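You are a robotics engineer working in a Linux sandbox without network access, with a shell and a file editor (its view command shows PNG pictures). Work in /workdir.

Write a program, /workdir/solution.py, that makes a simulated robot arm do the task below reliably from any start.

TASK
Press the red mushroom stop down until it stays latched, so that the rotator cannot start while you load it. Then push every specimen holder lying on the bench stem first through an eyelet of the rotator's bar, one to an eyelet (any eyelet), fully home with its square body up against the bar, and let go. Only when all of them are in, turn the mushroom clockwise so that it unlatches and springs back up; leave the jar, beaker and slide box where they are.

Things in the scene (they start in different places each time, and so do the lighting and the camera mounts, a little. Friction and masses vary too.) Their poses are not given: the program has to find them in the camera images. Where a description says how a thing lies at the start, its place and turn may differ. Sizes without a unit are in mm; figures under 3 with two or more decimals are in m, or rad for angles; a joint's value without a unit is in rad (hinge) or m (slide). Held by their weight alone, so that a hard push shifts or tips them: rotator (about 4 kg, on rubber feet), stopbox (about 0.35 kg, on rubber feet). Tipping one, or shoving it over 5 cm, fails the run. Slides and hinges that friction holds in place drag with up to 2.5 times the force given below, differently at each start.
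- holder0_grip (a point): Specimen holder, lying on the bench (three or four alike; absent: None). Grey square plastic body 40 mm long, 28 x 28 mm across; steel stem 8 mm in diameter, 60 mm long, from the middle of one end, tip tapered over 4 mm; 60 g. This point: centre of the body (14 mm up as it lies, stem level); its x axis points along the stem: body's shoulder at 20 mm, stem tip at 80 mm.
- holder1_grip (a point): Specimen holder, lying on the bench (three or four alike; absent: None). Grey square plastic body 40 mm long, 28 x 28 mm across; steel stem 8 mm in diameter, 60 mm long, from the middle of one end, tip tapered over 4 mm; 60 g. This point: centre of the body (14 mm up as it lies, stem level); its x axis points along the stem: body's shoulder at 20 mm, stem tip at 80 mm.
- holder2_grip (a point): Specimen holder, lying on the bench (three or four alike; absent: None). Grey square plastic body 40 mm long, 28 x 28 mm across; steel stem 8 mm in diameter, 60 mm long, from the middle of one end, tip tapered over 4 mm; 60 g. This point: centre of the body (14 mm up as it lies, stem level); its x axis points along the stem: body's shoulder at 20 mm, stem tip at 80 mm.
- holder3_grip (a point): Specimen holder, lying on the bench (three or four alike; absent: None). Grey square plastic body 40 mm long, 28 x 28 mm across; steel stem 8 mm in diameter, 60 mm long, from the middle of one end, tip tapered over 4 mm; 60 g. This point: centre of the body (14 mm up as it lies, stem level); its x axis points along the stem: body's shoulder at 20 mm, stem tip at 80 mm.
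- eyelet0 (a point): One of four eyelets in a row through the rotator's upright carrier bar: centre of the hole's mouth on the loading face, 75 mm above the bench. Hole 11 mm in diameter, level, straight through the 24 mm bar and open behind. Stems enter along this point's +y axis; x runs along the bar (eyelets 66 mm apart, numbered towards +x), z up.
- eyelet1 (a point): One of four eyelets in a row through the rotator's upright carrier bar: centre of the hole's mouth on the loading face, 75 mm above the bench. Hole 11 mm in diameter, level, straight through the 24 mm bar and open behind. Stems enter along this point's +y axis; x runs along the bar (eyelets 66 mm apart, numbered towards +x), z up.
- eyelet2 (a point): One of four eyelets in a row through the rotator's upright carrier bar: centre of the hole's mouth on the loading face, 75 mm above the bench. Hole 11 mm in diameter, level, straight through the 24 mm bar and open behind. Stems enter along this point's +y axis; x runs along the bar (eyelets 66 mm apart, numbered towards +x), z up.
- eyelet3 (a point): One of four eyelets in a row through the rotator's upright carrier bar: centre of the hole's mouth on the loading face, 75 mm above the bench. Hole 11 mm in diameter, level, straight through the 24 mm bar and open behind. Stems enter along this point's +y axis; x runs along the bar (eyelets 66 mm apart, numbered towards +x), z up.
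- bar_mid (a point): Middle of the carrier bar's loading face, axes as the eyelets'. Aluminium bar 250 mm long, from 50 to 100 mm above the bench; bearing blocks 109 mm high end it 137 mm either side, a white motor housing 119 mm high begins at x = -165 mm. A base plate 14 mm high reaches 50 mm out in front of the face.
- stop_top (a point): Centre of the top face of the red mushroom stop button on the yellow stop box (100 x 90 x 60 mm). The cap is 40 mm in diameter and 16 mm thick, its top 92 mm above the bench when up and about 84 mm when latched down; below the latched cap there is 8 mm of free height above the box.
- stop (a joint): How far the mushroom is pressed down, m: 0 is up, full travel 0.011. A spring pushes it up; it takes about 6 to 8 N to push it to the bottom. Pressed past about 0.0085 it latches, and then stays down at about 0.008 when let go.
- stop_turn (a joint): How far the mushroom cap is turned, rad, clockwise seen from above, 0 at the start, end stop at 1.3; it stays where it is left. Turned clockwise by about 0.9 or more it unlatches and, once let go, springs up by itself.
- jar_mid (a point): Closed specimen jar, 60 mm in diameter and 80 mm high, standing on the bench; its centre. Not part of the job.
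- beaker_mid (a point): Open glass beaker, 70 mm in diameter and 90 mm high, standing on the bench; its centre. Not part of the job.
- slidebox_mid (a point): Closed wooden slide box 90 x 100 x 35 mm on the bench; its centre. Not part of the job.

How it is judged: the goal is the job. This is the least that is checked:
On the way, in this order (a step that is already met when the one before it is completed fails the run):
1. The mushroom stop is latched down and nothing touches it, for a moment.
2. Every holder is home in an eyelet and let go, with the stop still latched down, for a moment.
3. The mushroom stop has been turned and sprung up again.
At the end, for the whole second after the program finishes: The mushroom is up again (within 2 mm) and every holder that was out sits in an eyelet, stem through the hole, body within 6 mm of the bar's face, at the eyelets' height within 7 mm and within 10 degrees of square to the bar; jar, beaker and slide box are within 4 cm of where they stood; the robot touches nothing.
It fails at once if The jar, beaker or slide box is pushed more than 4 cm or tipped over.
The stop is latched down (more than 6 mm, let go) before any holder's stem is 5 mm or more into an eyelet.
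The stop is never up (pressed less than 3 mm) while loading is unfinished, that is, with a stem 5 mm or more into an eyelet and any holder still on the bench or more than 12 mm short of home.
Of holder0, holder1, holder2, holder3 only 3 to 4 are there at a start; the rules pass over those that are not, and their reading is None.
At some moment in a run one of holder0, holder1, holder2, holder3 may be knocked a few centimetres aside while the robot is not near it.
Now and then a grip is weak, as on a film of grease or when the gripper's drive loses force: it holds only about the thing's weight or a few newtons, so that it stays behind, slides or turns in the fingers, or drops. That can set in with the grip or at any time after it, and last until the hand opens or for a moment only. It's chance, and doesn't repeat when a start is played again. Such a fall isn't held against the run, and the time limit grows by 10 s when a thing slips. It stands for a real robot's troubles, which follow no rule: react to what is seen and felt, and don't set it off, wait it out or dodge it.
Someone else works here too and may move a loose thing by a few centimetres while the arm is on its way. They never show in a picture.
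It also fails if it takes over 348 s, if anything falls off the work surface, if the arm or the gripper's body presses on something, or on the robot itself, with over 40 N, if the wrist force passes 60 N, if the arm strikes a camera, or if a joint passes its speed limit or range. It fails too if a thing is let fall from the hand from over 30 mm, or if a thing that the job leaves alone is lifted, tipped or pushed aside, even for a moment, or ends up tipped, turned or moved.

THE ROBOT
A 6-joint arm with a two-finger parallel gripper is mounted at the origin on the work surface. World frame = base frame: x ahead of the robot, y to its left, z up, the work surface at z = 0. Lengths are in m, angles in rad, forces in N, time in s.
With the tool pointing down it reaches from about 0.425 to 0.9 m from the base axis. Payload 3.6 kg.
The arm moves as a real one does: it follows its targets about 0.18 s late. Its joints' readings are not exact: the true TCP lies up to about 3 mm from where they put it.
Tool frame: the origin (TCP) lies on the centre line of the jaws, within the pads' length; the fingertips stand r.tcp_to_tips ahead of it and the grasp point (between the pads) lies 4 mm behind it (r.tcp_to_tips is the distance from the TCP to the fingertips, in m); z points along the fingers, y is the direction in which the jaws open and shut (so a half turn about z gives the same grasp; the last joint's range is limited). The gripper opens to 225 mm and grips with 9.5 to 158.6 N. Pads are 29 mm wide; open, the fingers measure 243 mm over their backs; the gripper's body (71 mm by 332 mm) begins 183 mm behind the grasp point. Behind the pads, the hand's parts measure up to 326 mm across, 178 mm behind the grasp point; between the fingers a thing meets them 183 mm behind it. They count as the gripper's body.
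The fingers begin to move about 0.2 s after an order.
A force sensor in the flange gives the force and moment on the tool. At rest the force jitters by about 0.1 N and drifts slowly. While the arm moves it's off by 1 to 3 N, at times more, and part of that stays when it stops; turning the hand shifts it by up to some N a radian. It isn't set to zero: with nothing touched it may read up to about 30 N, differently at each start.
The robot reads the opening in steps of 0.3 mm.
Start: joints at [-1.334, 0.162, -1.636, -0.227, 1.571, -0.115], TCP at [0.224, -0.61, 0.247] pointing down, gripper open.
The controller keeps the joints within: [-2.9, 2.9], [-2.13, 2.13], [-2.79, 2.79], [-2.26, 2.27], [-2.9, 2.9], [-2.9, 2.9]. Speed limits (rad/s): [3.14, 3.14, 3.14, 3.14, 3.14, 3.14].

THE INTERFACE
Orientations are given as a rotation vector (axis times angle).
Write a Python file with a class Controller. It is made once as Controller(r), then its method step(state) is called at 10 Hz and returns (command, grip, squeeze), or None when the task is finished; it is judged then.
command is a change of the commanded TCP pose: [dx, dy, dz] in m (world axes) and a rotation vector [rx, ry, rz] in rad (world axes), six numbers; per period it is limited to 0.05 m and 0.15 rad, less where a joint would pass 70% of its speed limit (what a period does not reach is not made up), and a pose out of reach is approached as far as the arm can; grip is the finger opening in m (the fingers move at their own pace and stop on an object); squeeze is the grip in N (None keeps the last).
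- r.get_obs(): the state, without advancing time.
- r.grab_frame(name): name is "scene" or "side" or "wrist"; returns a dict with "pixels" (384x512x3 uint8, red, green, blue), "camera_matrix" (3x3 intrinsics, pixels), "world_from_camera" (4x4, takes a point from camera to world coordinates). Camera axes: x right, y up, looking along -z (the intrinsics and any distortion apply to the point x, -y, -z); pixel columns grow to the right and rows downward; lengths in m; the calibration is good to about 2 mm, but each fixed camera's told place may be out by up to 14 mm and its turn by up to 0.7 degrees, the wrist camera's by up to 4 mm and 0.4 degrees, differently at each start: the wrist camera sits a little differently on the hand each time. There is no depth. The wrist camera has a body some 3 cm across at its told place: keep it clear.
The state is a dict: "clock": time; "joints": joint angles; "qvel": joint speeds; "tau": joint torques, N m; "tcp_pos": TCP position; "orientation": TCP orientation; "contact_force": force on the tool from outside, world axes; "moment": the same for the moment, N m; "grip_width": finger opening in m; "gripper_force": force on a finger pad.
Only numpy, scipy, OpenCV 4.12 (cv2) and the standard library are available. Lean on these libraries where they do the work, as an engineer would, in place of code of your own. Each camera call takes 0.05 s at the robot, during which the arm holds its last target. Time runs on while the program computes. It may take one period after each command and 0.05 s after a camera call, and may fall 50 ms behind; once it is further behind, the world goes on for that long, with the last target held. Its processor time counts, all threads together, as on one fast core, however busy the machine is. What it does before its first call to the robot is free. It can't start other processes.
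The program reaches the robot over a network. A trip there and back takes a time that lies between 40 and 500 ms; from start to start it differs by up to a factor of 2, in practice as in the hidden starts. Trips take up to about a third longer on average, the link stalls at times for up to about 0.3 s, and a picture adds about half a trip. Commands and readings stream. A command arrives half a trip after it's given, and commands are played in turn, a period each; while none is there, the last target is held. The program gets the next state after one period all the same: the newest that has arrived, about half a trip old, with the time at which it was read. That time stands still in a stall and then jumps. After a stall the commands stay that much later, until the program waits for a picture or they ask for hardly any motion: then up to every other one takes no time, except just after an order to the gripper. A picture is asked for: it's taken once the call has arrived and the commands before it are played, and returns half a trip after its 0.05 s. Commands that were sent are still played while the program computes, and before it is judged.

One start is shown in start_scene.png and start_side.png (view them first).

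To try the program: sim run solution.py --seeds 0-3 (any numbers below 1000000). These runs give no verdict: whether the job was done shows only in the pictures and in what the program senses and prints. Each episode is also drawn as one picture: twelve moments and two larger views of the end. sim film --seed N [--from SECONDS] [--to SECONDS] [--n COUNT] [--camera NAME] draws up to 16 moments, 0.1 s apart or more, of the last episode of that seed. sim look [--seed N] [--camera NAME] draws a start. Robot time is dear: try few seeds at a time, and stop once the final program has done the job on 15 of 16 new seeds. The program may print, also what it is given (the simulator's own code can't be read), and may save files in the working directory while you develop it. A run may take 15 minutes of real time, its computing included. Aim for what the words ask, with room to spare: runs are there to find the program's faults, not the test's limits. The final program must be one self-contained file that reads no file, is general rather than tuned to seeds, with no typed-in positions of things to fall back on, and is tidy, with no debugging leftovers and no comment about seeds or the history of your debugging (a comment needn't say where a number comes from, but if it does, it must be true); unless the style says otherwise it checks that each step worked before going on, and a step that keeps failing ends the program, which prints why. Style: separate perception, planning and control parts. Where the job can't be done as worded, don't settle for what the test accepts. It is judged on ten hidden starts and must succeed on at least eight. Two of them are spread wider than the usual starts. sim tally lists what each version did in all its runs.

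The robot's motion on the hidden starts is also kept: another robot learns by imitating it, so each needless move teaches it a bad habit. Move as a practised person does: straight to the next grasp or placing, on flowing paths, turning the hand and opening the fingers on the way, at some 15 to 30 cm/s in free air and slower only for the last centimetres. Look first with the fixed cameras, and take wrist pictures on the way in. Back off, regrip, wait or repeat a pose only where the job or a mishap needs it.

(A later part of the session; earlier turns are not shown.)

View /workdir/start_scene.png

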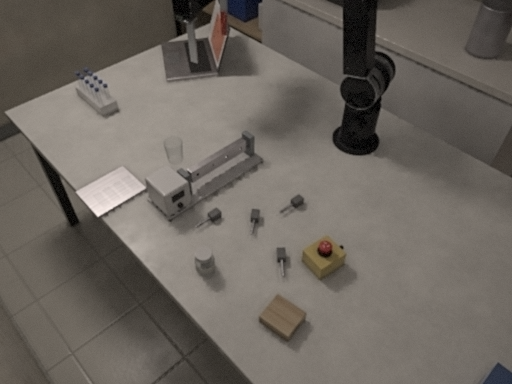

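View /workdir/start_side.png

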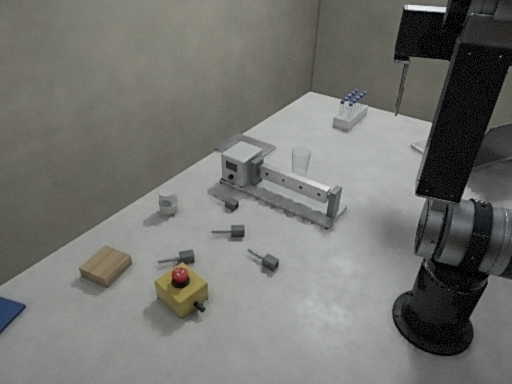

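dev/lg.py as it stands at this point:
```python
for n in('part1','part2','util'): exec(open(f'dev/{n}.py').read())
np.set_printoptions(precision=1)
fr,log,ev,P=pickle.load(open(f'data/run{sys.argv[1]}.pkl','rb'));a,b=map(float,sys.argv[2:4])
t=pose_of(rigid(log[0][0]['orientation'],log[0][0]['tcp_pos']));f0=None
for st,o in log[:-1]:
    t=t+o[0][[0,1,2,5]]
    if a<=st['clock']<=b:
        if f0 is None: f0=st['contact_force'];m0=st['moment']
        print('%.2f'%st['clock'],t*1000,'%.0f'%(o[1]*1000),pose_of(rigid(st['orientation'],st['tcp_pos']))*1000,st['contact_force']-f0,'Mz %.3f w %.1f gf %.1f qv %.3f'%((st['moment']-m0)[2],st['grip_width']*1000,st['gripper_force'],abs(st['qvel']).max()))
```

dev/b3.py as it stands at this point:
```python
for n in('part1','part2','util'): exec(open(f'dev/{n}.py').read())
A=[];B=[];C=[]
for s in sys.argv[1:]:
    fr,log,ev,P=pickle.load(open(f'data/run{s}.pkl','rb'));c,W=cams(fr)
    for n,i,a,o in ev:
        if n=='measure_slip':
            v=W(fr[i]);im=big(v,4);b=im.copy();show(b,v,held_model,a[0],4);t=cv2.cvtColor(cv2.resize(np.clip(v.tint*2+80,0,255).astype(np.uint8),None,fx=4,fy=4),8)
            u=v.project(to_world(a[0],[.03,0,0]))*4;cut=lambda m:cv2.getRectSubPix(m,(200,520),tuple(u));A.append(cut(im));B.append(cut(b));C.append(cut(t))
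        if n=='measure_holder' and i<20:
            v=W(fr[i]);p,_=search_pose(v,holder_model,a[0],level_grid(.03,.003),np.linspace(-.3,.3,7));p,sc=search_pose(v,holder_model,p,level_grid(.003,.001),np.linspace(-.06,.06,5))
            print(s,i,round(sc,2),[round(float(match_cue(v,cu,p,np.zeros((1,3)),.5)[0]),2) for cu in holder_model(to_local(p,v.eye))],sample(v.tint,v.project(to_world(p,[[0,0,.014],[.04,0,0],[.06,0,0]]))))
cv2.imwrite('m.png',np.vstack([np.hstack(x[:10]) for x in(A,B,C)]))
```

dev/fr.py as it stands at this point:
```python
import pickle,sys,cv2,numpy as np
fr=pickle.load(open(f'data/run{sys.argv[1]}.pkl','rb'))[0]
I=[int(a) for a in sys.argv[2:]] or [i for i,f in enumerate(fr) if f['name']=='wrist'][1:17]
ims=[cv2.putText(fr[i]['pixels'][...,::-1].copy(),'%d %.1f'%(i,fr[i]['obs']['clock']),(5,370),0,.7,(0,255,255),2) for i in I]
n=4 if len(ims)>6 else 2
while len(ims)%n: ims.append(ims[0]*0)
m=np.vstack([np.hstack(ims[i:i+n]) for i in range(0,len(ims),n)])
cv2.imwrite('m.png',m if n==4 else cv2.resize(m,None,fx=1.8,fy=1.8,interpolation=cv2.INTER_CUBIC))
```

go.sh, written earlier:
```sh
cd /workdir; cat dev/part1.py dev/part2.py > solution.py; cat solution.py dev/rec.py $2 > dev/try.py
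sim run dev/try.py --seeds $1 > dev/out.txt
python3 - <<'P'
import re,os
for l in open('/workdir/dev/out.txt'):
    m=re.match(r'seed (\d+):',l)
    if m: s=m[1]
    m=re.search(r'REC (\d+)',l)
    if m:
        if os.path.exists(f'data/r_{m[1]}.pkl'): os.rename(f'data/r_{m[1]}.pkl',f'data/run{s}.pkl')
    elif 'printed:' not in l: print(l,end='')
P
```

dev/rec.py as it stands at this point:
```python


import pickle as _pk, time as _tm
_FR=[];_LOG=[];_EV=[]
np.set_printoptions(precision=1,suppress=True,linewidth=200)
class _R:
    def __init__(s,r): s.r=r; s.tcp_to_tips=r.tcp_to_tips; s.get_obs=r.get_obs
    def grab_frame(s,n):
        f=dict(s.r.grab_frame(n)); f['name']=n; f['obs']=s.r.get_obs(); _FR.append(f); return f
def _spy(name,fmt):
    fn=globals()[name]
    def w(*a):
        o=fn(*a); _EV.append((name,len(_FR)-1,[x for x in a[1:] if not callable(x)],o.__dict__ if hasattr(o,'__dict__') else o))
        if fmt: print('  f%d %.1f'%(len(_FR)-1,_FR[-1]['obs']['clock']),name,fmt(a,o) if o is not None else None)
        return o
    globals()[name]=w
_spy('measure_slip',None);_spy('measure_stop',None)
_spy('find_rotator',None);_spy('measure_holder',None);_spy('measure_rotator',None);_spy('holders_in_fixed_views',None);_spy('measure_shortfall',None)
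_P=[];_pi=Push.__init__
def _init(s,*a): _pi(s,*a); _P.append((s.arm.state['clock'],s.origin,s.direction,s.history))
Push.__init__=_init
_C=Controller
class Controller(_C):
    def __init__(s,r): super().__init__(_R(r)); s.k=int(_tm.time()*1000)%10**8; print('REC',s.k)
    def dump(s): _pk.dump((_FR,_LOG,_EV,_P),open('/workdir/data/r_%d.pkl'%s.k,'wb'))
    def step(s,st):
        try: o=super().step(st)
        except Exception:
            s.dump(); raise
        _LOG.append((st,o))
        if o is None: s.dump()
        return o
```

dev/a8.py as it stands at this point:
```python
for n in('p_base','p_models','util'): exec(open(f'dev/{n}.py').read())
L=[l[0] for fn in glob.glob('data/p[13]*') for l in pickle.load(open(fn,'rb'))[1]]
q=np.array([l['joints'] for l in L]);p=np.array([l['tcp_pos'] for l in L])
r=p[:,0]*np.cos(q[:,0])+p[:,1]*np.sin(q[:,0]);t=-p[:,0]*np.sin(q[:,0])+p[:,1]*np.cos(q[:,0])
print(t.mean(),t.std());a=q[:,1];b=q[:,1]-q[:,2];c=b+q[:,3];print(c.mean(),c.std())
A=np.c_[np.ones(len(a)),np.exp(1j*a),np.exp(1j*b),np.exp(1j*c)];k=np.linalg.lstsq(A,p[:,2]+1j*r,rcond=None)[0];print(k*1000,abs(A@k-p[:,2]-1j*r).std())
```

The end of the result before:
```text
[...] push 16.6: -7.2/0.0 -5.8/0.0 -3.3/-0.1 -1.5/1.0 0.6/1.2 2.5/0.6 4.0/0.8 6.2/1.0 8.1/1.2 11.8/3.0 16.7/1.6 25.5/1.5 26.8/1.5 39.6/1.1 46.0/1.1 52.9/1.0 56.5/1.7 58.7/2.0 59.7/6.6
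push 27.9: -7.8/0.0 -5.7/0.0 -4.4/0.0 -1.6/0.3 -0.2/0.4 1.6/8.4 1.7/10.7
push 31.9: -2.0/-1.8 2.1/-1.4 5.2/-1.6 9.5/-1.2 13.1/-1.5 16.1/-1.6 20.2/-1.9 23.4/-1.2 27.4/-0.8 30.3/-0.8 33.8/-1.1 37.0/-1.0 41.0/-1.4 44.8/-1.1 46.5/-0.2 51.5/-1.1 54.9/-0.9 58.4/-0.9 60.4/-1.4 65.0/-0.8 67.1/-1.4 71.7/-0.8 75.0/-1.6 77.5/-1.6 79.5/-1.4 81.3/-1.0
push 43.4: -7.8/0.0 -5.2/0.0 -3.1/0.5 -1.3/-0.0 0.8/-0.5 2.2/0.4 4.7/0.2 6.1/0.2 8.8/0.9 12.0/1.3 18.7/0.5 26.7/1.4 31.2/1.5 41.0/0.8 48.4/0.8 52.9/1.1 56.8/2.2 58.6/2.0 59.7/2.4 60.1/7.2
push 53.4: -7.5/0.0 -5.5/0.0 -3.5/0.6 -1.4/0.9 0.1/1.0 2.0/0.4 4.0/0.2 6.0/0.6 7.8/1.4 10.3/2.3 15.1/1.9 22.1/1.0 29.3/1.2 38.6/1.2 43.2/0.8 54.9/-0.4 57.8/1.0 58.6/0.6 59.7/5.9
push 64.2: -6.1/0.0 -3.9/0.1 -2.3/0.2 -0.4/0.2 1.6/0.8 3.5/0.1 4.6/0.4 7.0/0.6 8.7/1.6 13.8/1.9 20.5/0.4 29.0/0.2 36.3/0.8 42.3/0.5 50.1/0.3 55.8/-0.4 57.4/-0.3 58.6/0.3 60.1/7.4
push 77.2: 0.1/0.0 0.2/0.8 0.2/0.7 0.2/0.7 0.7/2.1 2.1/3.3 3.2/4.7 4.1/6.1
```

```bash
cd /workdir; sim film --seed 1 --from 56 --to 95 --n 16 --camera wrist; python3 dev/lg.py 2 23.5 30 | awk 'NR%2' | cut -c1-160; sed -i 's/held_model/held_ends_model/' dev/b3.py; python3 dev/b3.py 2
```

View /workdir/m.png

```text
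picture: /workdir/pics/part_1_1.png
23.57 [486.1  22.4  48.  666.7] 44 [477.9  16.6 124.1 668.5] [0. 0. 0.] Mz 0.000 w 44.0 gf 0.0 qv 0.352
23.77 [486.1  22.4  30.7 666.7] 44 [484.7  20.9  98.5 671.5] [ 1.   1.  -0.2] Mz -0.014 w 44.0 gf 0.0 qv 0.687
23.98 [486.1  22.4  16.4 666.7] 44 [485.9  22.   61.3 672.3] [-1.2 -0.5 -3.4] Mz -0.022 w 44.0 gf 0.0 qv 0.632
24.18 [486.1  22.4  13.9 666.7] 0 [485.7  22.2  38.5 672.4] [ 0.3  0.5 -2. ] Mz -0.002 w 44.0 gf 0.0 qv 0.398
24.38 [486.1  22.4  13.9 666.7] 0 [485.7  22.2  23.1 672.4] [-1.1  0.1 -2.6] Mz -0.000 w 44.0 gf 0.0 qv 0.287
24.59 [486.1  22.4  16.8 666.7] 0 [485.9  22.2  15.7 669.2] [-0.1  0.1 -2.2] Mz -0.012 w 44.0 gf 0.0 qv 0.061
24.78 [486.1  22.4  40.5 666.7] 0 [486.2  22.1  14.7 667.9] [-1.1  0.   0.4] Mz -0.022 w 28.0 gf 14.0 qv 0.015
24.98 [486.1  22.4  82.8 666.7] 0 [485.9  22.1  14.8 667.3] [ 1.   0.3 -2.7] Mz -0.019 w 28.0 gf 8.9 qv 0.125
25.19 [487.9  19.5 123.2 621.2] 0 [480.9  22.7  28.  667.2] [ 0.5  0.6 -5.9] Mz 0.007 w 28.0 gf 14.0 qv 0.619
25.37 [494.9   8.2 135.  446.1] 0 [482.1  22.6  51.2 667.2] [-1.3  0.3 -4.6] Mz 0.001 w 28.0 gf 14.0 qv 0.509
25.58 [504.5  -7.5 135.  205. ] 0 [482.7  22.5  86.8 660.9] [-0.4  0.  -2.5] Mz 0.009 w 28.0 gf 14.0 qv 0.785
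25.77 [514.4 -23.5 135.  -43.4] 0 [486.5  19.3 118.2 587.4] [-1.   0.4 -0.4] Mz -0.028 w 28.0 gf 14.0 qv 0.595
25.98 [ 524.3  -39.6  135.  -291.8] 0 [494.2   7.3 130.7 397.3] [-0.2  0.  -2.5] Mz -0.001 w 28.0 gf 14.0 qv 0.971
26.15 [ 534.2  -55.7  135.  -540.2] 0 [502.4  -5.3 133.4 201.5] [-0.7  0.6 -3.9] Mz 0.003 w 28.0 gf 14.0 qv 1.075
26.37 [ 544.2  -71.8  135.  -788.6] 0 [512.8 -22.3 133.4 -65.5] [ 0.6  0.1 -4.3] Mz 0.009 w 28.0 gf 14.0 qv 1.101
26.58 [  554.1   -87.9   135.  -1037.1] 0 [ 523.3  -39.5  133.3 -334.4] [ 1.2 -1.3 -4.6] Mz 0.034 w 28.0 gf 14.0 qv 1.109
26.78 [  564.   -104.    135.  -1285.5] 0 [ 533.4  -55.5  133.4 -582.8] [ 1.4 -1.7 -1.2] Mz 0.049 w 28.0 gf 14.0 qv 1.117
26.99 [  573.4  -119.3   135.  -1522.3] 0 [ 544.4  -72.3  133.8 -841.6] [-0.8 -0.4 -4.1] Mz 0.080 w 28.0 gf 14.0 qv 1.124
27.19 [  579.4  -129.    135.  -1672.6] 0 [  554.4   -88.2   133.8 -1089.9] [ 1.4 -2.9 -4.3] Mz 0.093 w 28.0 gf 14.0 qv 1.128
27.38 [  581.4  -132.3   135.  -1722.7] 0 [  564.   -103.5   133.8 -1326.9] [-0.4 -1.5 -3.4] Mz 0.092 w 28.0 gf 14.0 qv 1.098
28.01 [  581.3  -132.6   123.1 -1722.7] 0 [  580.3  -130.    134.7 -1714.2] [ 0.8 -3.1 -2.9] Mz 0.105 w 28.0 gf 14.0 qv 0.050
28.23 [  581.   -133.5    92.6 -1722.8] 0 [  580.9  -131.9   134.6 -1721.4] [ 0.6 -3.2 -2.2] Mz 0.118 w 28.0 gf 14.0 qv 0.023
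28.36 [  579.9  -139.5    76.  -1722.9] 0 [  582.4  -133.    132.5 -1722.3] [ 0.5 -3.7  0.3] Mz 0.107 w 28.0 gf 14.0 qv 0.219
28.63 [  579.1  -145.2    76.  -1722.9] 0 [  583.2  -134.5   102.3 -1724.3] [ 1.5 -3.1 -3.3] Mz 0.096 w 28.0 gf 14.0 qv 0.403
28.82 [  578.5  -149.1    76.  -1722.9] 0 [  582.   -137.8    83.5 -1730.2] [ 1.1 -2.7 -3.7] Mz 0.084 w 28.0 gf 14.0 qv 0.200
29.02 [  577.8  -153.1    76.  -1722.9] 0 [  580.1  -144.1    77.8 -1726.1] [ 0.3 -3.4 -3.2] Mz 0.118 w 28.0 gf 14.0 qv 0.057
29.18 [  577.2  -157.     76.  -1722.9] 0 [  579.2  -147.5    77.  -1724.5] [ 0.2 -3.3 -2.3] Mz 0.114 w 28.0 gf 14.0 qv 0.042
29.40 [  576.6  -160.9    76.  -1722.9] 0 [  578.   -151.6    76.5 -1723.5] [ 0.5 -3.  -2.6] Mz 0.119 w 28.0 gf 14.0 qv 0.034
29.58 [  576.6  -161.3    76.  -1722.9] 0 [  577.5  -153.4    76.  -1722.3] [ 1.8  7.2 -1. ] Mz 0.109 w 28.0 gf 14.0 qv 0.034
29.81 [  578.7  -147.7    76.  -1722.9] 0 [  577.5  -154.     75.5 -1720.6] [ 3.8 17.6  1.8] Mz 0.165 w 28.0 gf 14.0 qv 0.035
30.00 [  580.4  -136.3    76.  -1722.9] 0 [  576.6  -156.9    75.1 -1720.2] [ 4.1 14.1  1.3] Mz 0.241 w 28.0 gf 14.0 qv 0.002
2 5 0.4 [0.16, 0.24, 0.68, 0.51] [14.98 18.32 25.36]
2 7 0.31 [0.29, 0.08, 0.52, 0.38] [10.13 10.4   5.1 ]
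2 10 0.4 [0.61, 0.15, 0.48, 0.36] [-512.34   14.62   13.39]
2 10 0.2 [0.19, 0.02, 0.42, 0.17] [ 3.88  5.52 -0.59]
2 13 0.46 [0.59, 0.01, 0.47, 0.76] [15.61 12.16 12.46]
2 15 0.43 [0.29, 0.26, 0.58, 0.58] [11.26 20.76 25.08]
2 17 0.38 [0.19, 0.21, 0.63, 0.5] [10.24 13.96 18.99]
```

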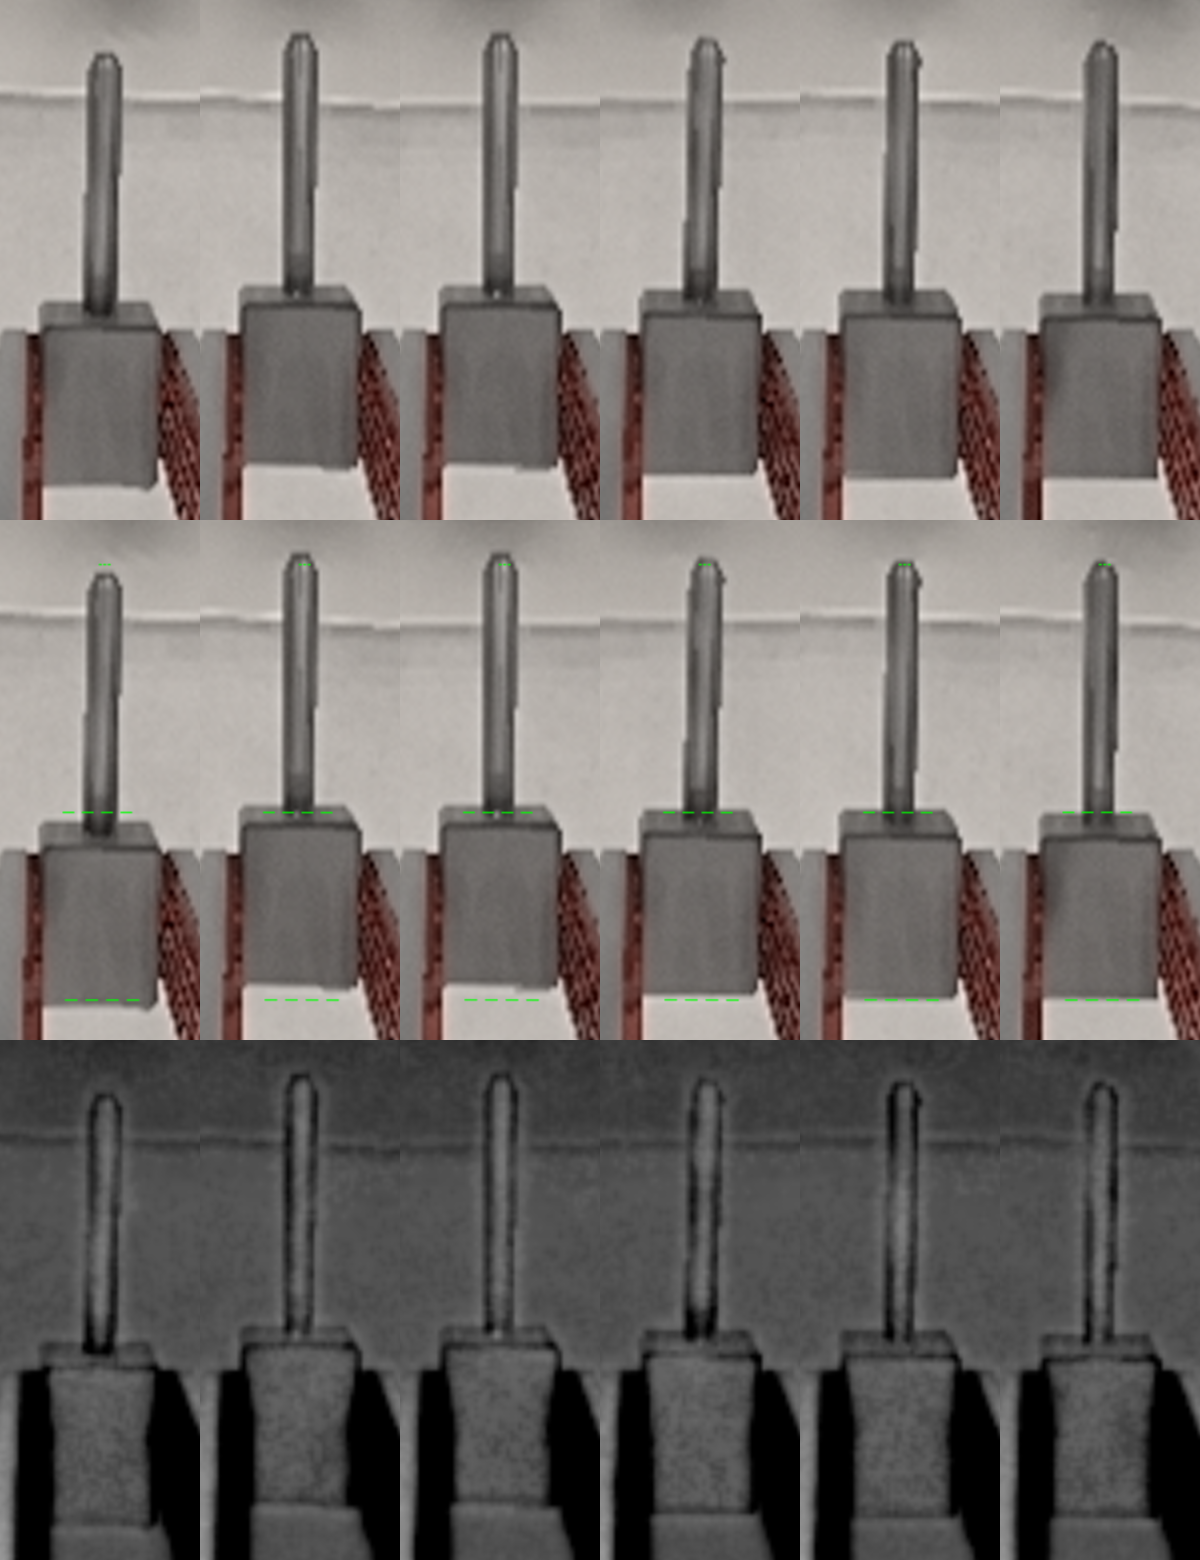

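View /workdir/pics/part_1_1.png

```bash
cd /workdir; python3 dev/lg.py 2 24.6 25.5 | cut -c1-160;python3 dev/lg.py 2 66.5 69 | cut -c1-160; python3 dev/fr.py 2 19 20 21 24 16 18
```

View /workdir/m.png

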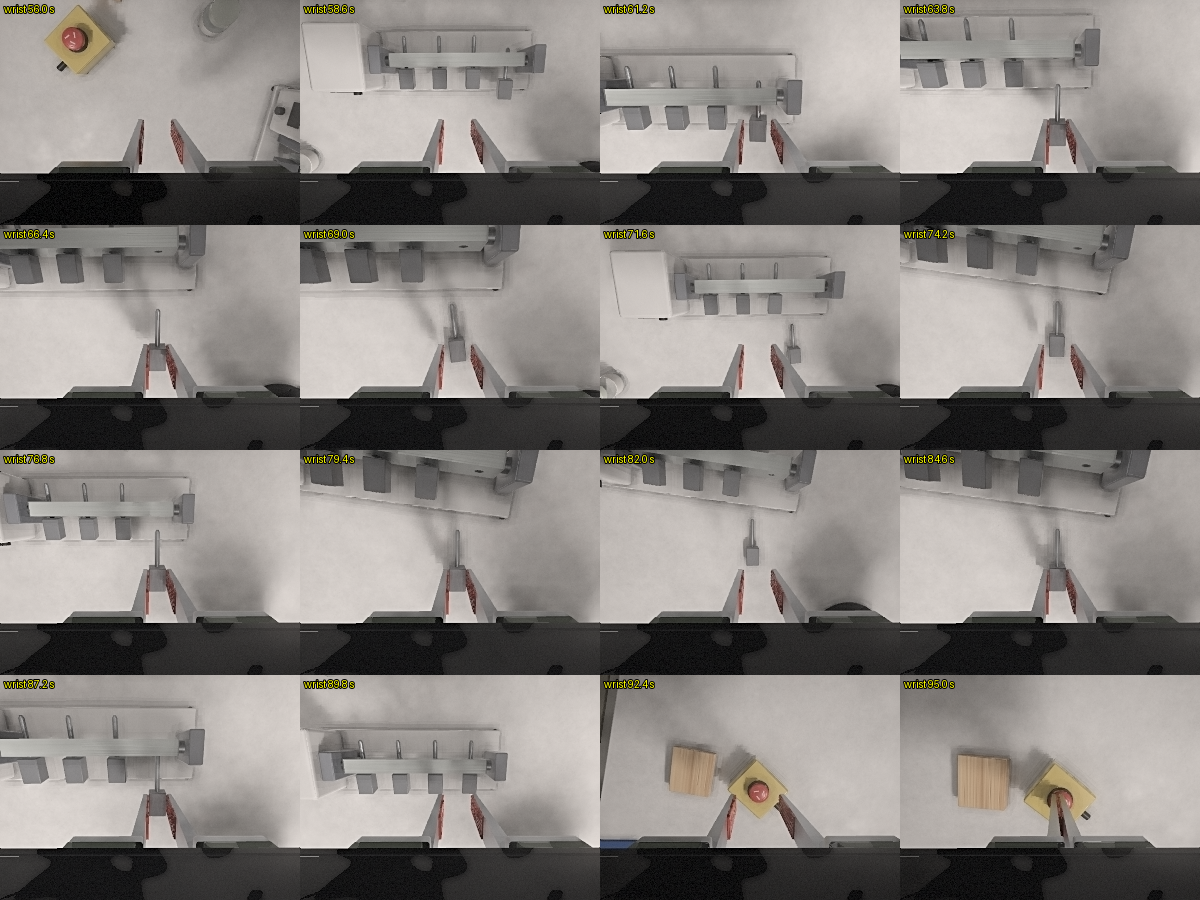

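```text
24.65 [486.1  22.4  25.7 666.7] 0 [486.   22.2  15.1 668.7] [0. 0. 0.] Mz 0.000 w 40.2 gf 0.0 qv 0.038
24.78 [486.1  22.4  40.5 666.7] 0 [486.2  22.1  14.7 667.9] [-1.  -0.   2.5] Mz -0.010 w 28.0 gf 14.0 qv 0.015
24.88 [486.1  22.4  61.  666.7] 0 [486.3  22.1  14.7 667.6] [-1.1 -0.2  3.1] Mz 0.025 w 28.0 gf 14.0 qv 0.002
24.98 [486.1  22.4  82.8 666.7] 0 [485.9  22.1  14.8 667.3] [ 1.1  0.2 -0.6] Mz -0.008 w 28.0 gf 8.9 qv 0.125
25.06 [486.3  22.  104.7 660.6] 0 [482.1  22.6  15.6 667.2] [-2.2  0.6 -4.5] Mz 0.005 w 28.0 gf 7.0 qv 0.346
25.19 [487.9  19.5 123.2 621.2] 0 [480.9  22.7  28.  667.2] [ 0.6  0.5 -3.7] Mz 0.018 w 28.0 gf 14.0 qv 0.619
25.29 [491.   14.5 133.2 544.8] 0 [481.8  22.6  42.9 667.3] [-0.3  0.6  0.4] Mz 0.007 w 28.0 gf 14.0 qv 0.534
25.37 [494.9   8.2 135.  446.1] 0 [482.1  22.6  51.2 667.2] [-1.2  0.2 -2.5] Mz 0.012 w 28.0 gf 14.0 qv 0.509
25.48 [499.6   0.6 135.  329.2] 0 [481.8  22.6  66.4 667.3] [-1.9 -0.1 -2.4] Mz -0.001 w 28.0 gf 14.0 qv 0.740
66.58 [  437.6  -195.     76.  -1720.5] 0 [  440.6  -172.1    76.  -1720.8] [0. 0. 0.] Mz 0.000 w 28.0 gf 14.0 qv 0.156
66.66 [  437.4  -196.     76.  -1720.5] 0 [  439.9  -178.1    76.2 -1720.8] [-0.4 -0.2 -0.9] Mz 0.020 w 28.0 gf 14.0 qv 0.156
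66.77 [  437.4  -196.1    76.  -1720.5] 0 [  439.   -185.7    76.4 -1720.8] [-0.5 -0.4 -0.2] Mz 0.016 w 28.0 gf 14.0 qv 0.116
66.90 [  437.4  -196.2    76.  -1720.5] 0 [  438.2  -191.4    76.5 -1720.8] [-0.8 -1.1 -0.3] Mz 0.007 w 28.0 gf 14.0 qv 0.057
66.97 [  437.4  -196.3    76.  -1720.5] 0 [  437.9  -193.     76.5 -1720.7] [-1.1 -0.9 -0.1] Mz 0.005 w 28.0 gf 14.0 qv 0.042
67.03 [  437.3  -196.5    76.  -1720.5] 0 [  437.8  -194.2    76.5 -1720.5] [-0.5 -0.3  0.1] Mz 0.016 w 28.0 gf 14.0 qv 0.031
67.20 [  437.3  -196.5    76.  -1720.5] 44 [  437.6  -195.7    76.5 -1720.2] [0.3 6.7 1.9] Mz 0.021 w 28.0 gf 14.0 qv 0.011
67.27 [  437.3  -196.5    76.  -1720.5] 44 [  437.6  -195.7    76.5 -1719.8] [0.9 8.9 2.6] Mz -0.000 w 28.0 gf 14.0 qv 0.006
67.37 [  437.3  -196.5    76.  -1720.5] 44 [  437.6  -195.7    76.4 -1719.5] [ 1.1 10.3  2.9] Mz -0.014 w 28.0 gf 14.0 qv 0.002
67.50 [  437.3  -196.5    79.  -1720.5] 44 [  437.6  -195.8    76.4 -1719.3] [ 1.3 12.1  3.3] Mz -0.011 w 28.0 gf 14.0 qv 0.003
67.57 [  437.3  -196.5    87.9 -1720.5] 44 [  437.6  -195.7    76.4 -1719.2] [ 1.  11.5  3. ] Mz -0.021 w 28.0 gf 14.0 qv 0.002
67.69 [  437.3  -195.5   102.7 -1719.3] 44 [  437.4  -196.3    76.4 -1719.5] [-0.8 -1.4 -0.5] Mz 0.025 w 30.2 gf 0.0 qv 0.014
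67.80 [  437.2  -188.1   121.  -1710.2] 44 [  437.5  -196.9    76.7 -1720.3] [-0.8 -0.4  0.3] Mz 0.007 w 41.3 gf 0.0 qv 0.004
67.85 [  437.   -172.    132.7 -1690.4] 44 [  437.6  -197.1    76.8 -1720.5] [-0.8  0.1  0.3] Mz 0.005 w 42.9 gf 0.0 qv 0.012
67.99 [  436.7  -150.3   135.8 -1663.8] 70 [  437.5  -197.1    78.7 -1720.7] [-1.  -0.7 -1.5] Mz 0.018 w 44.0 gf 0.0 qv 0.256
68.09 [  436.4  -124.9   136.3 -1632.4] 70 [  437.   -196.8    86.2 -1720.6] [-0.6 -0.3 -0.3] Mz 0.023 w 44.0 gf 0.0 qv 0.436
68.19 [  436.    -97.    136.8 -1598.1] 70 [  436.8  -196.2    99.2 -1719.8] [ 1.2 -1.5  0.1] Mz -0.017 w 44.0 gf 0.0 qv 0.605
68.27 [  435.7   -69.1   137.3 -1563.8] 70 [  437.   -192.3   110.7 -1712.7] [ 1.7 -2.2  2. ] Mz 0.004 w 44.0 gf 0.0 qv 0.583
68.39 [  435.3   -41.2   137.8 -1529.4] 70 [  437.3  -176.7   126.  -1688.6] [-0.3 -2.1  1.1] Mz 0.010 w 44.0 gf 0.0 qv 0.366
68.47 [  434.9   -13.3   138.3 -1495.1] 70 [  437.9  -161.    132.  -1669.3] [-1.6 -3.4 -1.4] Mz 0.034 w 44.9 gf 0.0 qv 0.401
68.56 [  434.6    14.6   138.8 -1460.8] 70 [  441.   -143.6   137.9 -1645.9] [ 0.4 -2.5  3.1] Mz 0.025 w 53.5 gf 0.0 qv 0.478
68.69 [  434.2    42.5   139.3 -1426.5] 70 [  442.   -109.    140.8 -1603.3] [-1.3 -0.1  1.5] Mz 0.018 w 67.9 gf 0.0 qv 0.558
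68.79 [  433.9    70.3   139.8 -1392.1] 70 [  441.9   -81.3   141.5 -1569.6] [-0.2  1.4  1.1] Mz 0.029 w 69.8 gf 0.0 qv 0.593
68.89 [  433.5    98.2   140.2 -1357.8] 70 [  441.9   -53.2   142.1 -1535.5] [ 1.3 -0.2  1.7] Mz 0.016 w 70.1 gf 0.0 qv 0.615
68.98 [  433.1   126.1   140.7 -1323.5] 70 [  441.8   -27.4   142.5 -1504. ] [0.2 0.2 2.9] Mz 0.016 w 70.1 gf 0.0 qv 0.628
```

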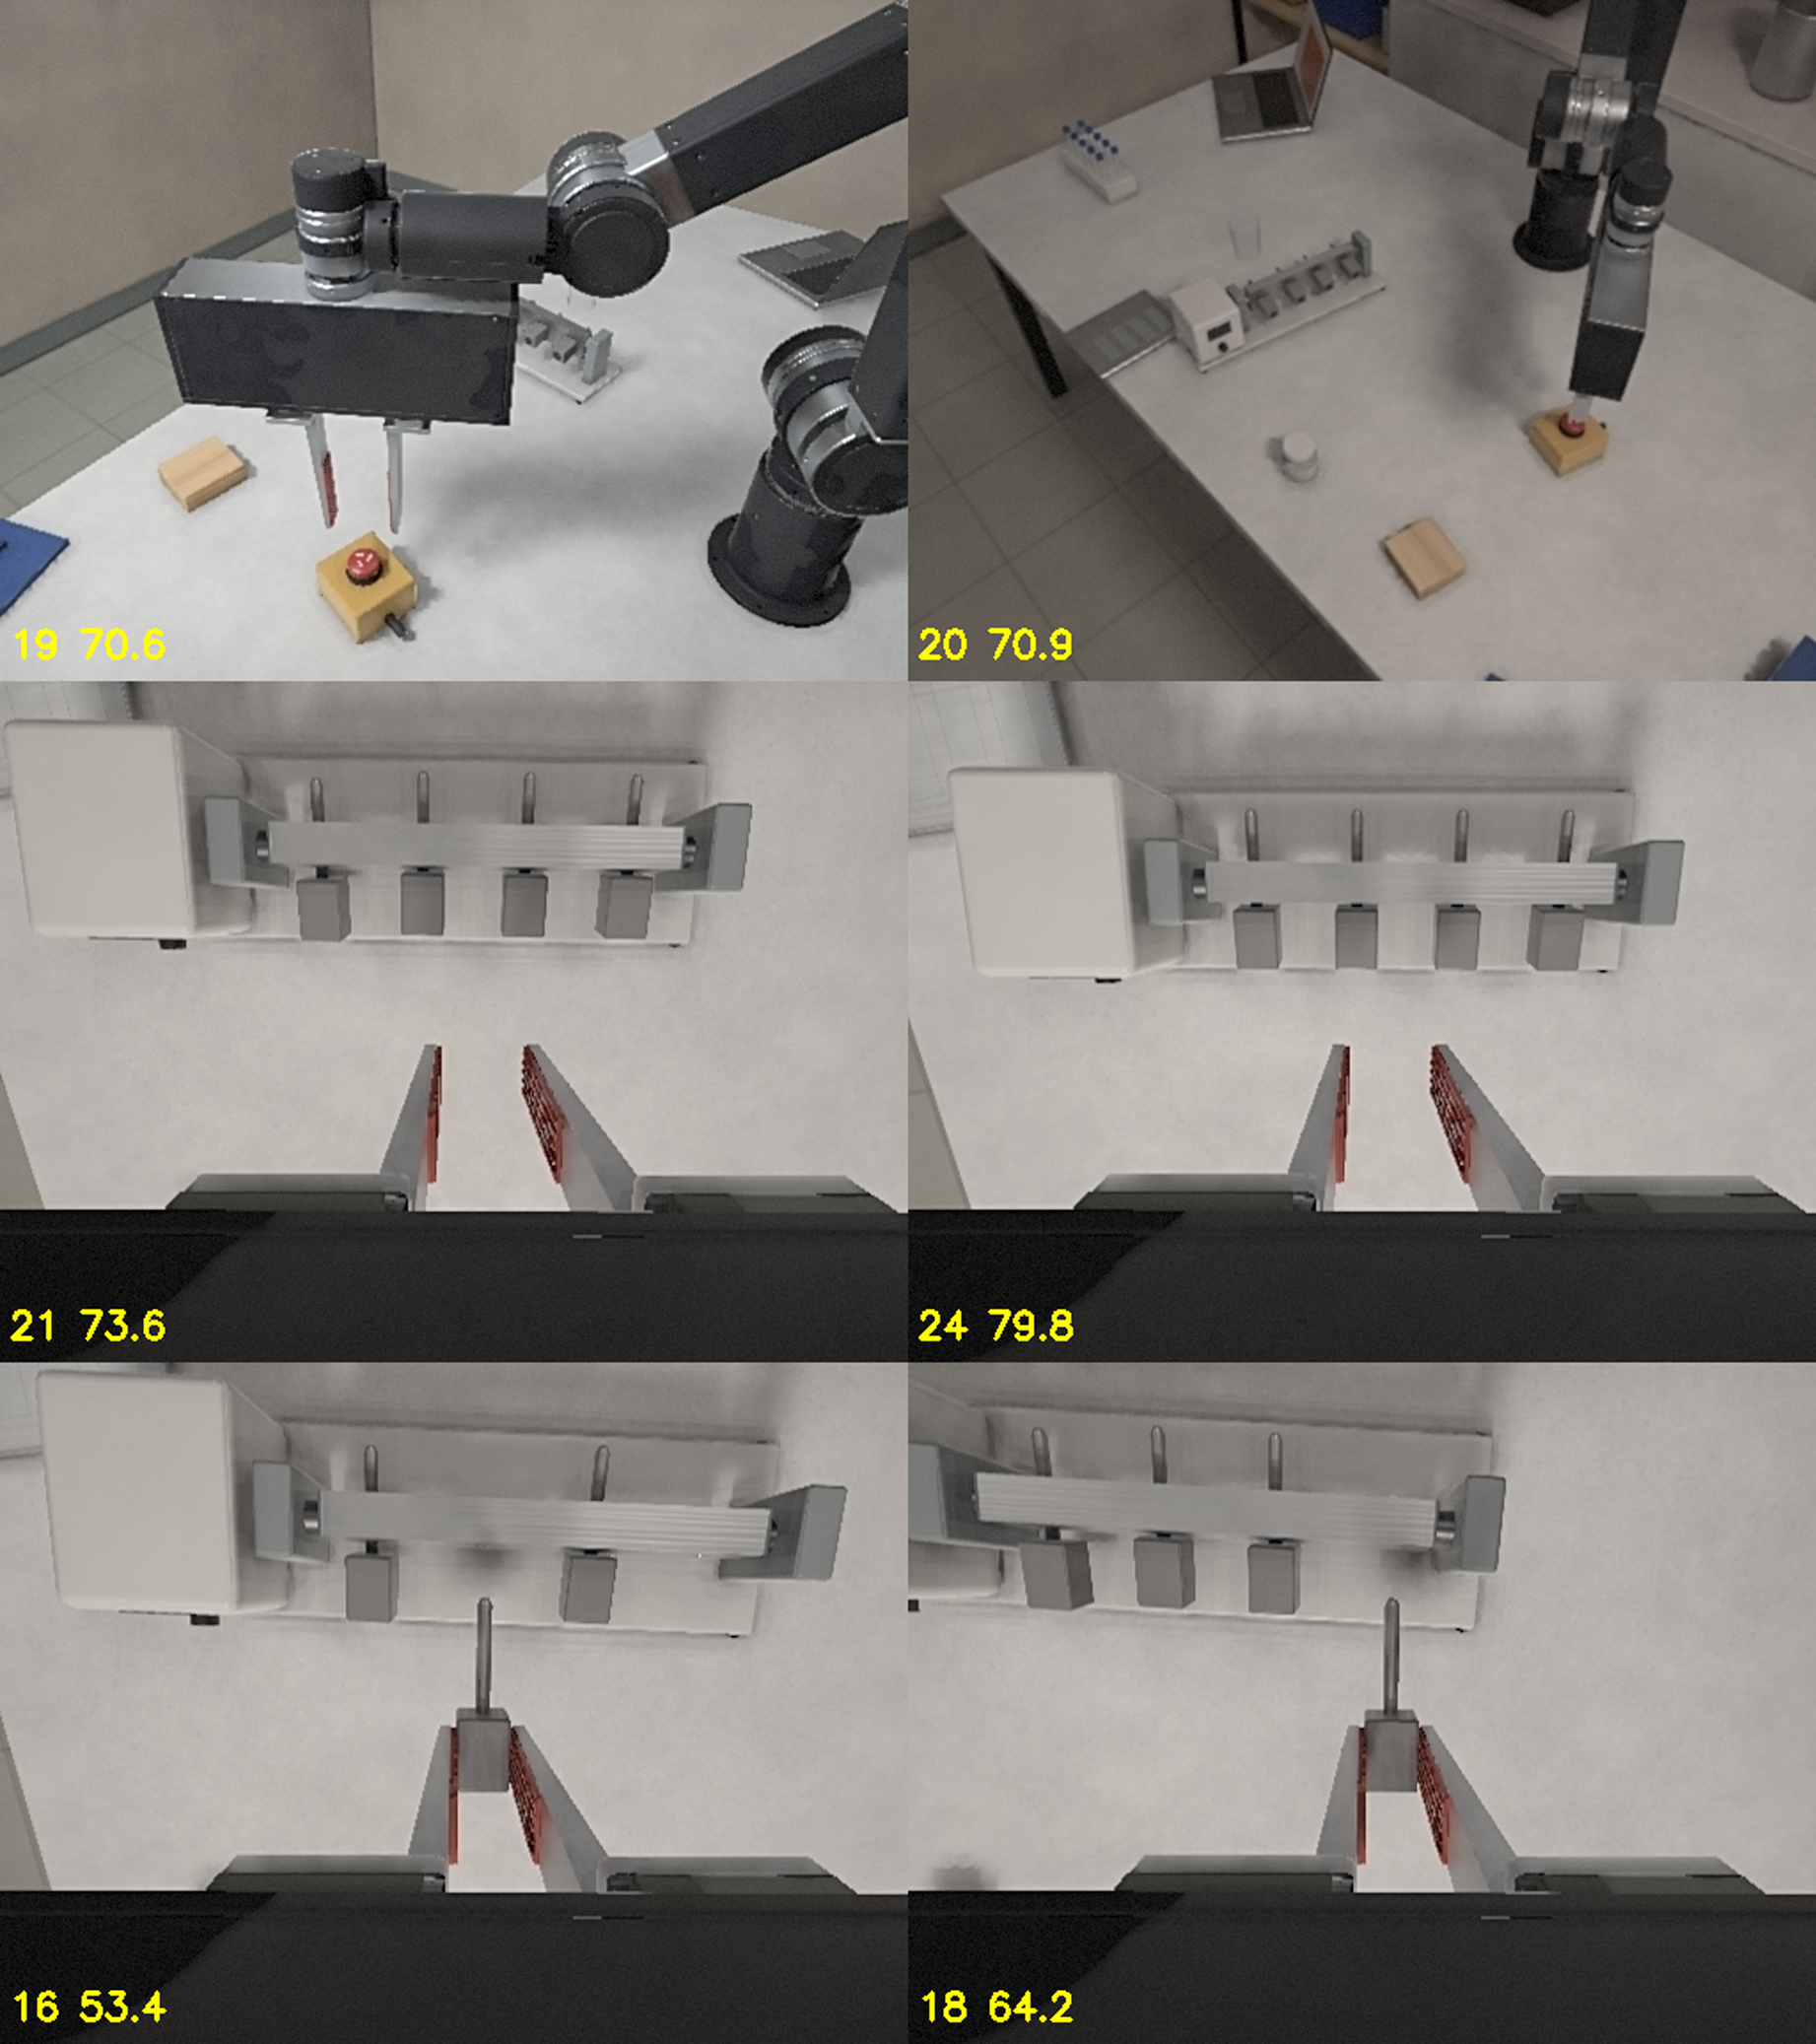

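```bash
cd /workdir; python3 - <<'E'
exec(open('dev/ed.py').read())
e=Ed('dev/rec.py')
e.rep("    def dump(s): _pk.dump((_FR,_LOG,_EV,_P),open('/workdir/data/r_%d.pkl'%s.k,'wb'))","""    n=[0,0,0];f=None
    def dump(s):
        s.f=s.f or open('/workdir/data/r_%d.pkl'%s.k,'wb')
        _pk.dump(([L[k:] for L,k in zip((_FR,_LOG,_EV),s.n)],len(_P),[(a,b,c,np.array(d)) for a,b,c,d in _P[-1:]]),s.f);s.f.flush();s.n=[len(L) for L in (_FR,_LOG,_EV)]""")
e.rep("if o is None: s.dump()","s.dump()");e.save()
e=Ed('dev/go.sh')
e.rep("import re,os","""import re,os,pickle
def conv(a,b):
    f=open(a,'rb');L=[[],[],[]];P={}
    try:
        while 1:
            d,n,p=pickle.load(f)
            for x,y in zip(L,d): x+=y
            if p: P[n]=(*p[0][:3],[tuple(r) for r in p[0][3]])
    except Exception: pass
    pickle.dump((*L,list(P.values())),open(b,'wb'));os.remove(a)""");e.rep("os.rename","conv");e.save()
E
cat > dev/x_reach.py <<'E'
def _run(self):
    a=self.arm;a.opening=.044
    def P(r,z): return reachable(np.array([r*np.cos(-1.05),r*np.sin(-1.05),z,-2.2]))
    yield from a.move(Waypoint(P(.42,.135)))
    for r,z in((.37,.076),(.48,.015)):
      for slow,v in((0,.22),(.006,.22),(.03,.22)):
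        yield from a.move(Waypoint(P(r,z)));yield from a.wait(.8)
        yield from a.move(*([Waypoint(P(r,z+slow),.025 if slow<.01 else .08)] if slow else []),Waypoint(P(r,.135),v));yield from a.wait(.3)
    for z in(.076,.015):
        yield from a.move(Waypoint(P(.42,z)),Waypoint(P(.31,z),.05),Waypoint(P(.42,z)));yield from a.wait(1)
Job.run=_run
E
sim film --seed 1 --from 38.5 --to 42.5 --n 16 --camera wrist; sim film --seed 2 --from 46.2 --to 47.7 --n 16 --camera wrist; bash dev/go.sh 13 dev/x_reach.py; python3 - <<'E'
for n in('part1','part2','util'): exec(open(f'dev/{n}.py').read())
fr,log,ev,P=pickle.load(open('data/run13.pkl','rb'));t=log[0][0]['tcp_pos']
for k,(st,o) in enumerate(log[:-1]):
    t=t+o[0][:3];p=st['tcp_pos']
    if k>12 and (k%2==0): print('%.1f cmd %.0f %.0f | %.1f %.1f'%(st['clock'],np.hypot(*t[:2])*1e3,t[2]*1e3,np.hypot(*p[:2])*1e3,p[2]*1e3),st['joints'][1:4])
E
```

```text
picture: /workdir/pics/part_2_1.png
picture: /workdir/pics/part_3_2.png
seed 13: ran (30.06 s)
  peaks (forces smoothed over 0.04 s; joint_speed as a share of its limit): {'wrist_N': 4.1, 'joint_speed': 0.33}
seed 13 drawn, picture: /workdir/pics/film_38_13.png
1 run
1.3 cmd 422 136 | 492.3 171.5 [-0.15 -2.18 -0.46]
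1.5 cmd 418 133 | 453.7 152.5 [-0.22 -2.3  -0.5 ]
1.7 cmd 406 118 | 430.8 140.9 [-0.27 -2.37 -0.52]
1.9 cmd 384 93 | 421.6 135.9 [-0.29 -2.39 -0.54]
2.1 cmd 372 78 | 414.0 127.7 [-0.3  -2.43 -0.56]
2.3 cmd 370 76 | 396.9 107.4 [-0.31 -2.51 -0.63]
2.5 cmd 370 76 | 379.6 87.3 [-0.31 -2.58 -0.7 ]
2.7 cmd 370 76 | 371.4 77.9 [-0.32 -2.62 -0.73]
2.9 cmd 370 76 | 370.6 76.8 [-0.32 -2.62 -0.74]
3.1 cmd 370 78 | 370.4 76.6 [-0.32 -2.62 -0.74]
3.3 cmd 370 98 | 370.3 76.5 [-0.32 -2.62 -0.74]
3.5 cmd 370 125 | 370.8 77.4 [-0.32 -2.62 -0.74]
3.7 cmd 370 135 | 367.6 84.2 [-0.35 -2.61 -0.69]
3.9 cmd 370 135 | 368.6 109.1 [-0.41 -2.54 -0.56]
4.1 cmd 370 133 | 368.8 127.6 [-0.44 -2.5  -0.48]
4.3 cmd 370 113 | 369.4 133.6 [-0.45 -2.48 -0.46]
4.5 cmd 370 86 | 369.8 134.6 [-0.45 -2.48 -0.45]
4.7 cmd 370 76 | 373.7 129.9 [-0.44 -2.5  -0.5 ]
4.9 cmd 370 76 | 373.8 104.3 [-0.38 -2.56 -0.61]
5.1 cmd 370 76 | 373.5 87.6 [-0.34 -2.6  -0.69]
5.3 cmd 370 76 | 372.0 79.4 [-0.32 -2.62 -0.73]
5.5 cmd 370 76 | 370.9 77.3 [-0.32 -2.62 -0.74]
5.7 cmd 370 80 | 370.5 76.8 [-0.32 -2.62 -0.74]
5.9 cmd 370 88 | 370.3 76.5 [-0.32 -2.62 -0.74]
6.1 cmd 370 113 | 369.7 76.2 [-0.32 -2.62 -0.74]
6.3 cmd 370 133 | 366.8 77.6 [-0.33 -2.62 -0.71]
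6.5 cmd 370 135 | 369.1 95.8 [-0.37 -2.57 -0.63]
6.7 cmd 370 135 | 369.7 120.3 [-0.43 -2.51 -0.52]
6.8 cmd 370 125 | 369.8 126.5 [-0.44 -2.5  -0.49]
7.1 cmd 370 98 | 369.9 134.5 [-0.45 -2.48 -0.45]
7.3 cmd 370 78 | 372.0 135.4 [-0.45 -2.48 -0.46]
7.5 cmd 370 76 | 373.7 115.2 [-0.41 -2.53 -0.56]
7.7 cmd 370 76 | 373.5 90.8 [-0.35 -2.59 -0.68]
7.9 cmd 370 76 | 372.8 81.6 [-0.33 -2.61 -0.72]
8.1 cmd 370 76 | 371.1 77.7 [-0.32 -2.62 -0.74]
8.3 cmd 370 79 | 370.6 76.9 [-0.32 -2.62 -0.74]
8.5 cmd 370 94 | 370.3 76.6 [-0.32 -2.62 -0.74]
8.7 cmd 370 111 | 370.3 76.6 [-0.32 -2.62 -0.74]
8.9 cmd 370 132 | 366.9 82.7 [-0.34 -2.61 -0.69]
9.1 cmd 370 135 | 367.5 97.4 [-0.38 -2.57 -0.61]
9.3 cmd 370 135 | 367.9 114.4 [-0.42 -2.53 -0.53]
9.5 cmd 377 127 | 368.5 129.4 [-0.44 -2.49 -0.47]
9.7 cmd 399 103 | 369.6 134.0 [-0.45 -2.48 -0.45]
9.9 cmd 434 65 | 371.6 134.0 [-0.45 -2.48 -0.46]
10.1 cmd 463 33 | 388.0 126.6 [-0.39 -2.48 -0.54]
10.3 cmd 478 17 | 418.5 94.8 [-0.22 -2.51 -0.73]
10.5 cmd 480 15 | 450.5 56.5 [-0.02 -2.51 -0.93]
10.7 cmd 480 15 | 468.3 28.3 [ 0.11 -2.5  -1.04]
10.8 cmd 480 15 | 475.8 20.0 [ 0.16 -2.49 -1.08]
11.1 cmd 480 15 | 479.9 16.1 [ 0.18 -2.49 -1.1 ]
11.3 cmd 480 17 | 480.2 15.7 [ 0.18 -2.49 -1.1 ]
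11.5 cmd 480 37 | 480.2 15.5 [ 0.18 -2.49 -1.1 ]
11.6 cmd 480 75 | 480.3 15.5 [ 0.18 -2.49 -1.1 ]
11.9 cmd 480 113 | 480.3 23.8 [ 0.15 -2.48 -1.06]
12.1 cmd 480 133 | 481.1 49.3 [ 0.08 -2.44 -0.94]
12.3 cmd 480 135 | 481.9 89.7 [-0.03 -2.37 -0.77]
12.5 cmd 480 135 | 481.9 117.8 [-0.09 -2.32 -0.66]
12.7 cmd 480 123 | 481.0 132.0 [-0.12 -2.29 -0.6 ]
12.9 cmd 480 88 | 480.4 134.7 [-0.12 -2.28 -0.59]
13.1 cmd 480 42 | 482.0 135.4 [-0.12 -2.28 -0.59]
13.3 cmd 480 18 | 484.2 121.7 [-0.09 -2.31 -0.66]
13.5 cmd 480 15 | 485.2 75.7 [ 0.01 -2.4  -0.84]
13.5 cmd 480 15 | 485.2 73.9 [ 0.02 -2.4  -0.85]
13.9 cmd 480 15 | 484.1 22.8 [ 0.16 -2.48 -1.08]
14.1 cmd 480 15 | 481.8 17.4 [ 0.18 -2.49 -1.1 ]
14.3 cmd 480 17 | 480.8 16.1 [ 0.18 -2.49 -1.1 ]
14.5 cmd 480 21 | 480.4 15.7 [ 0.18 -2.49 -1.1 ]
14.7 cmd 480 38 | 480.4 15.6 [ 0.18 -2.49 -1.1 ]
14.9 cmd 480 74 | 477.3 15.8 [ 0.17 -2.49 -1.09]
15.1 cmd 480 112 | 477.5 25.5 [ 0.14 -2.48 -1.04]
15.3 cmd 480 132 | 478.5 50.0 [ 0.07 -2.44 -0.93]
15.5 cmd 480 135 | 479.4 89.9 [-0.03 -2.37 -0.76]
15.7 cmd 480 135 | 479.4 118.8 [-0.1  -2.32 -0.65]
15.9 cmd 480 123 | 479.4 132.1 [-0.12 -2.29 -0.6 ]
16.1 cmd 480 88 | 479.8 134.6 [-0.12 -2.28 -0.59]
16.3 cmd 480 42 | 482.2 135.4 [-0.12 -2.28 -0.6 ]
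16.5 cmd 480 18 | 484.4 113.9 [-0.08 -2.33 -0.69]
16.7 cmd 480 15 | 485.1 73.8 [ 0.02 -2.4  -0.85]
16.9 cmd 480 15 | 484.6 41.1 [ 0.11 -2.45 -0.99]
17.1 cmd 480 15 | 483.7 21.3 [ 0.17 -2.48 -1.08]
17.3 cmd 480 15 | 481.8 17.3 [ 0.18 -2.49 -1.1 ]
17.5 cmd 480 18 | 480.8 16.0 [ 0.18 -2.49 -1.1 ]
17.6 cmd 480 32 | 480.5 15.7 [ 0.18 -2.49 -1.1 ]
17.9 cmd 480 47 | 480.4 15.6 [ 0.18 -2.49 -1.1 ]
18.1 cmd 480 74 | 475.7 17.1 [ 0.17 -2.49 -1.08]
18.3 cmd 480 112 | 477.5 33.3 [ 0.12 -2.47 -1.01]
18.5 cmd 480 132 | 477.8 50.9 [ 0.06 -2.44 -0.93]
18.7 cmd 480 135 | 478.6 82.3 [-0.02 -2.38 -0.79]
18.9 cmd 480 135 | 479.1 112.1 [-0.08 -2.33 -0.67]
19.0 cmd 472 127 | 478.9 126.6 [-0.11 -2.3  -0.61]
19.3 cmd 447 102 | 479.4 133.9 [-0.12 -2.29 -0.59]
19.5 cmd 425 81 | 476.8 132.4 [-0.13 -2.3  -0.6 ]
19.7 cmd 416 76 | 456.7 112.2 [-0.14 -2.38 -0.67]
19.9 cmd 406 76 | 436.7 92.5 [-0.15 -2.46 -0.74]
20.1 cmd 396 76 | 422.8 79.9 [-0.16 -2.52 -0.79]
20.3 cmd 386 76 | 413.1 77.3 [-0.18 -2.54 -0.79]
20.5 cmd 377 76 | 405.2 78.3 [-0.21 -2.56 -0.79]
20.7 cmd 367 76 | 393.2 77.1 [-0.24 -2.58 -0.78]
20.9 cmd 357 76 | 383.7 76.8 [-0.27 -2.6  -0.76]
21.1 cmd 347 76 | 375.2 76.7 [-0.3  -2.62 -0.75]
21.3 cmd 337 76 | 362.3 76.6 [-0.34 -2.64 -0.72]
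21.5 cmd 327 76 | 353.7 76.6 [-0.38 -2.65 -0.7 ]
21.5 cmd 317 76 | 352.8 76.6 [-0.38 -2.65 -0.7 ]
21.9 cmd 311 76 | 334.5 76.5 [-0.45 -2.68 -0.65]
22.1 cmd 331 76 | 329.0 76.6 [-0.48 -2.69 -0.64]
22.3 cmd 373 76 | 319.3 76.6 [-0.52 -2.7  -0.6 ]
22.5 cmd 408 76 | 313.5 76.5 [-0.55 -2.7  -0.58]
22.7 cmd 420 76 | 323.6 72.4 [-0.48 -2.69 -0.63]
22.9 cmd 420 76 | 355.3 73.4 [-0.35 -2.64 -0.71]
23.1 cmd 420 76 | 389.4 73.6 [-0.24 -2.58 -0.77]
23.3 cmd 420 76 | 413.0 74.5 [-0.17 -2.54 -0.8 ]
23.5 cmd 420 76 | 418.4 75.8 [-0.16 -2.53 -0.8 ]
23.7 cmd 420 76 | 419.7 76.2 [-0.16 -2.53 -0.8 ]
23.9 cmd 420 64 | 420.1 76.4 [-0.16 -2.53 -0.8 ]
24.1 cmd 420 32 | 420.2 76.4 [-0.16 -2.53 -0.8 ]
24.3 cmd 420 15 | 423.0 76.4 [-0.15 -2.53 -0.81]
24.4 cmd 411 15 | 425.8 68.3 [-0.12 -2.55 -0.87]
24.7 cmd 401 15 | 425.6 32.5 [ 0.01 -2.61 -1.06]
24.9 cmd 392 15 | 422.2 19.9 [ 0.05 -2.64 -1.13]
25.1 cmd 382 15 | 409.4 14.2 [ 0.05 -2.67 -1.14]
25.3 cmd 372 15 | 401.9 14.5 [ 0.03 -2.69 -1.15]
25.5 cmd 362 15 | 389.7 15.3 [ 0.   -2.72 -1.15]
25.6 cmd 352 15 | 382.9 15.6 [-0.02 -2.73 -1.15]
25.9 cmd 342 15 | 371.4 16.5 [-0.05 -2.76 -1.15]
26.1 cmd 332 15 | 362.8 16.7 [-0.08 -2.78 -1.14]
26.3 cmd 322 15 | 353.5 18.6 [-0.12 -2.79 -1.1 ]
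26.5 cmd 312 15 | 347.7 21.0 [-0.15 -2.79 -1.06]
26.7 cmd 318 15 | 338.3 25.0 [-0.21 -2.79 -1.  ]
26.9 cmd 349 15 | 331.2 27.9 [-0.25 -2.79 -0.95]
27.1 cmd 393 15 | 324.7 30.1 [-0.29 -2.79 -0.91]
27.3 cmd 417 15 | 329.5 28.2 [-0.26 -2.78 -0.92]
27.5 cmd 420 15 | 360.2 29.4 [-0.15 -2.71 -0.96]
27.7 cmd 420 15 | 400.5 29.7 [-0.04 -2.63 -0.98]
27.9 cmd 420 15 | 422.7 29.9 [ 0.01 -2.58 -0.99]
28.1 cmd 420 15 | 429.8 30.6 [ 0.02 -2.56 -0.99]
28.3 cmd 420 15 | 431.5 30.8 [ 0.03 -2.56 -0.99]
```

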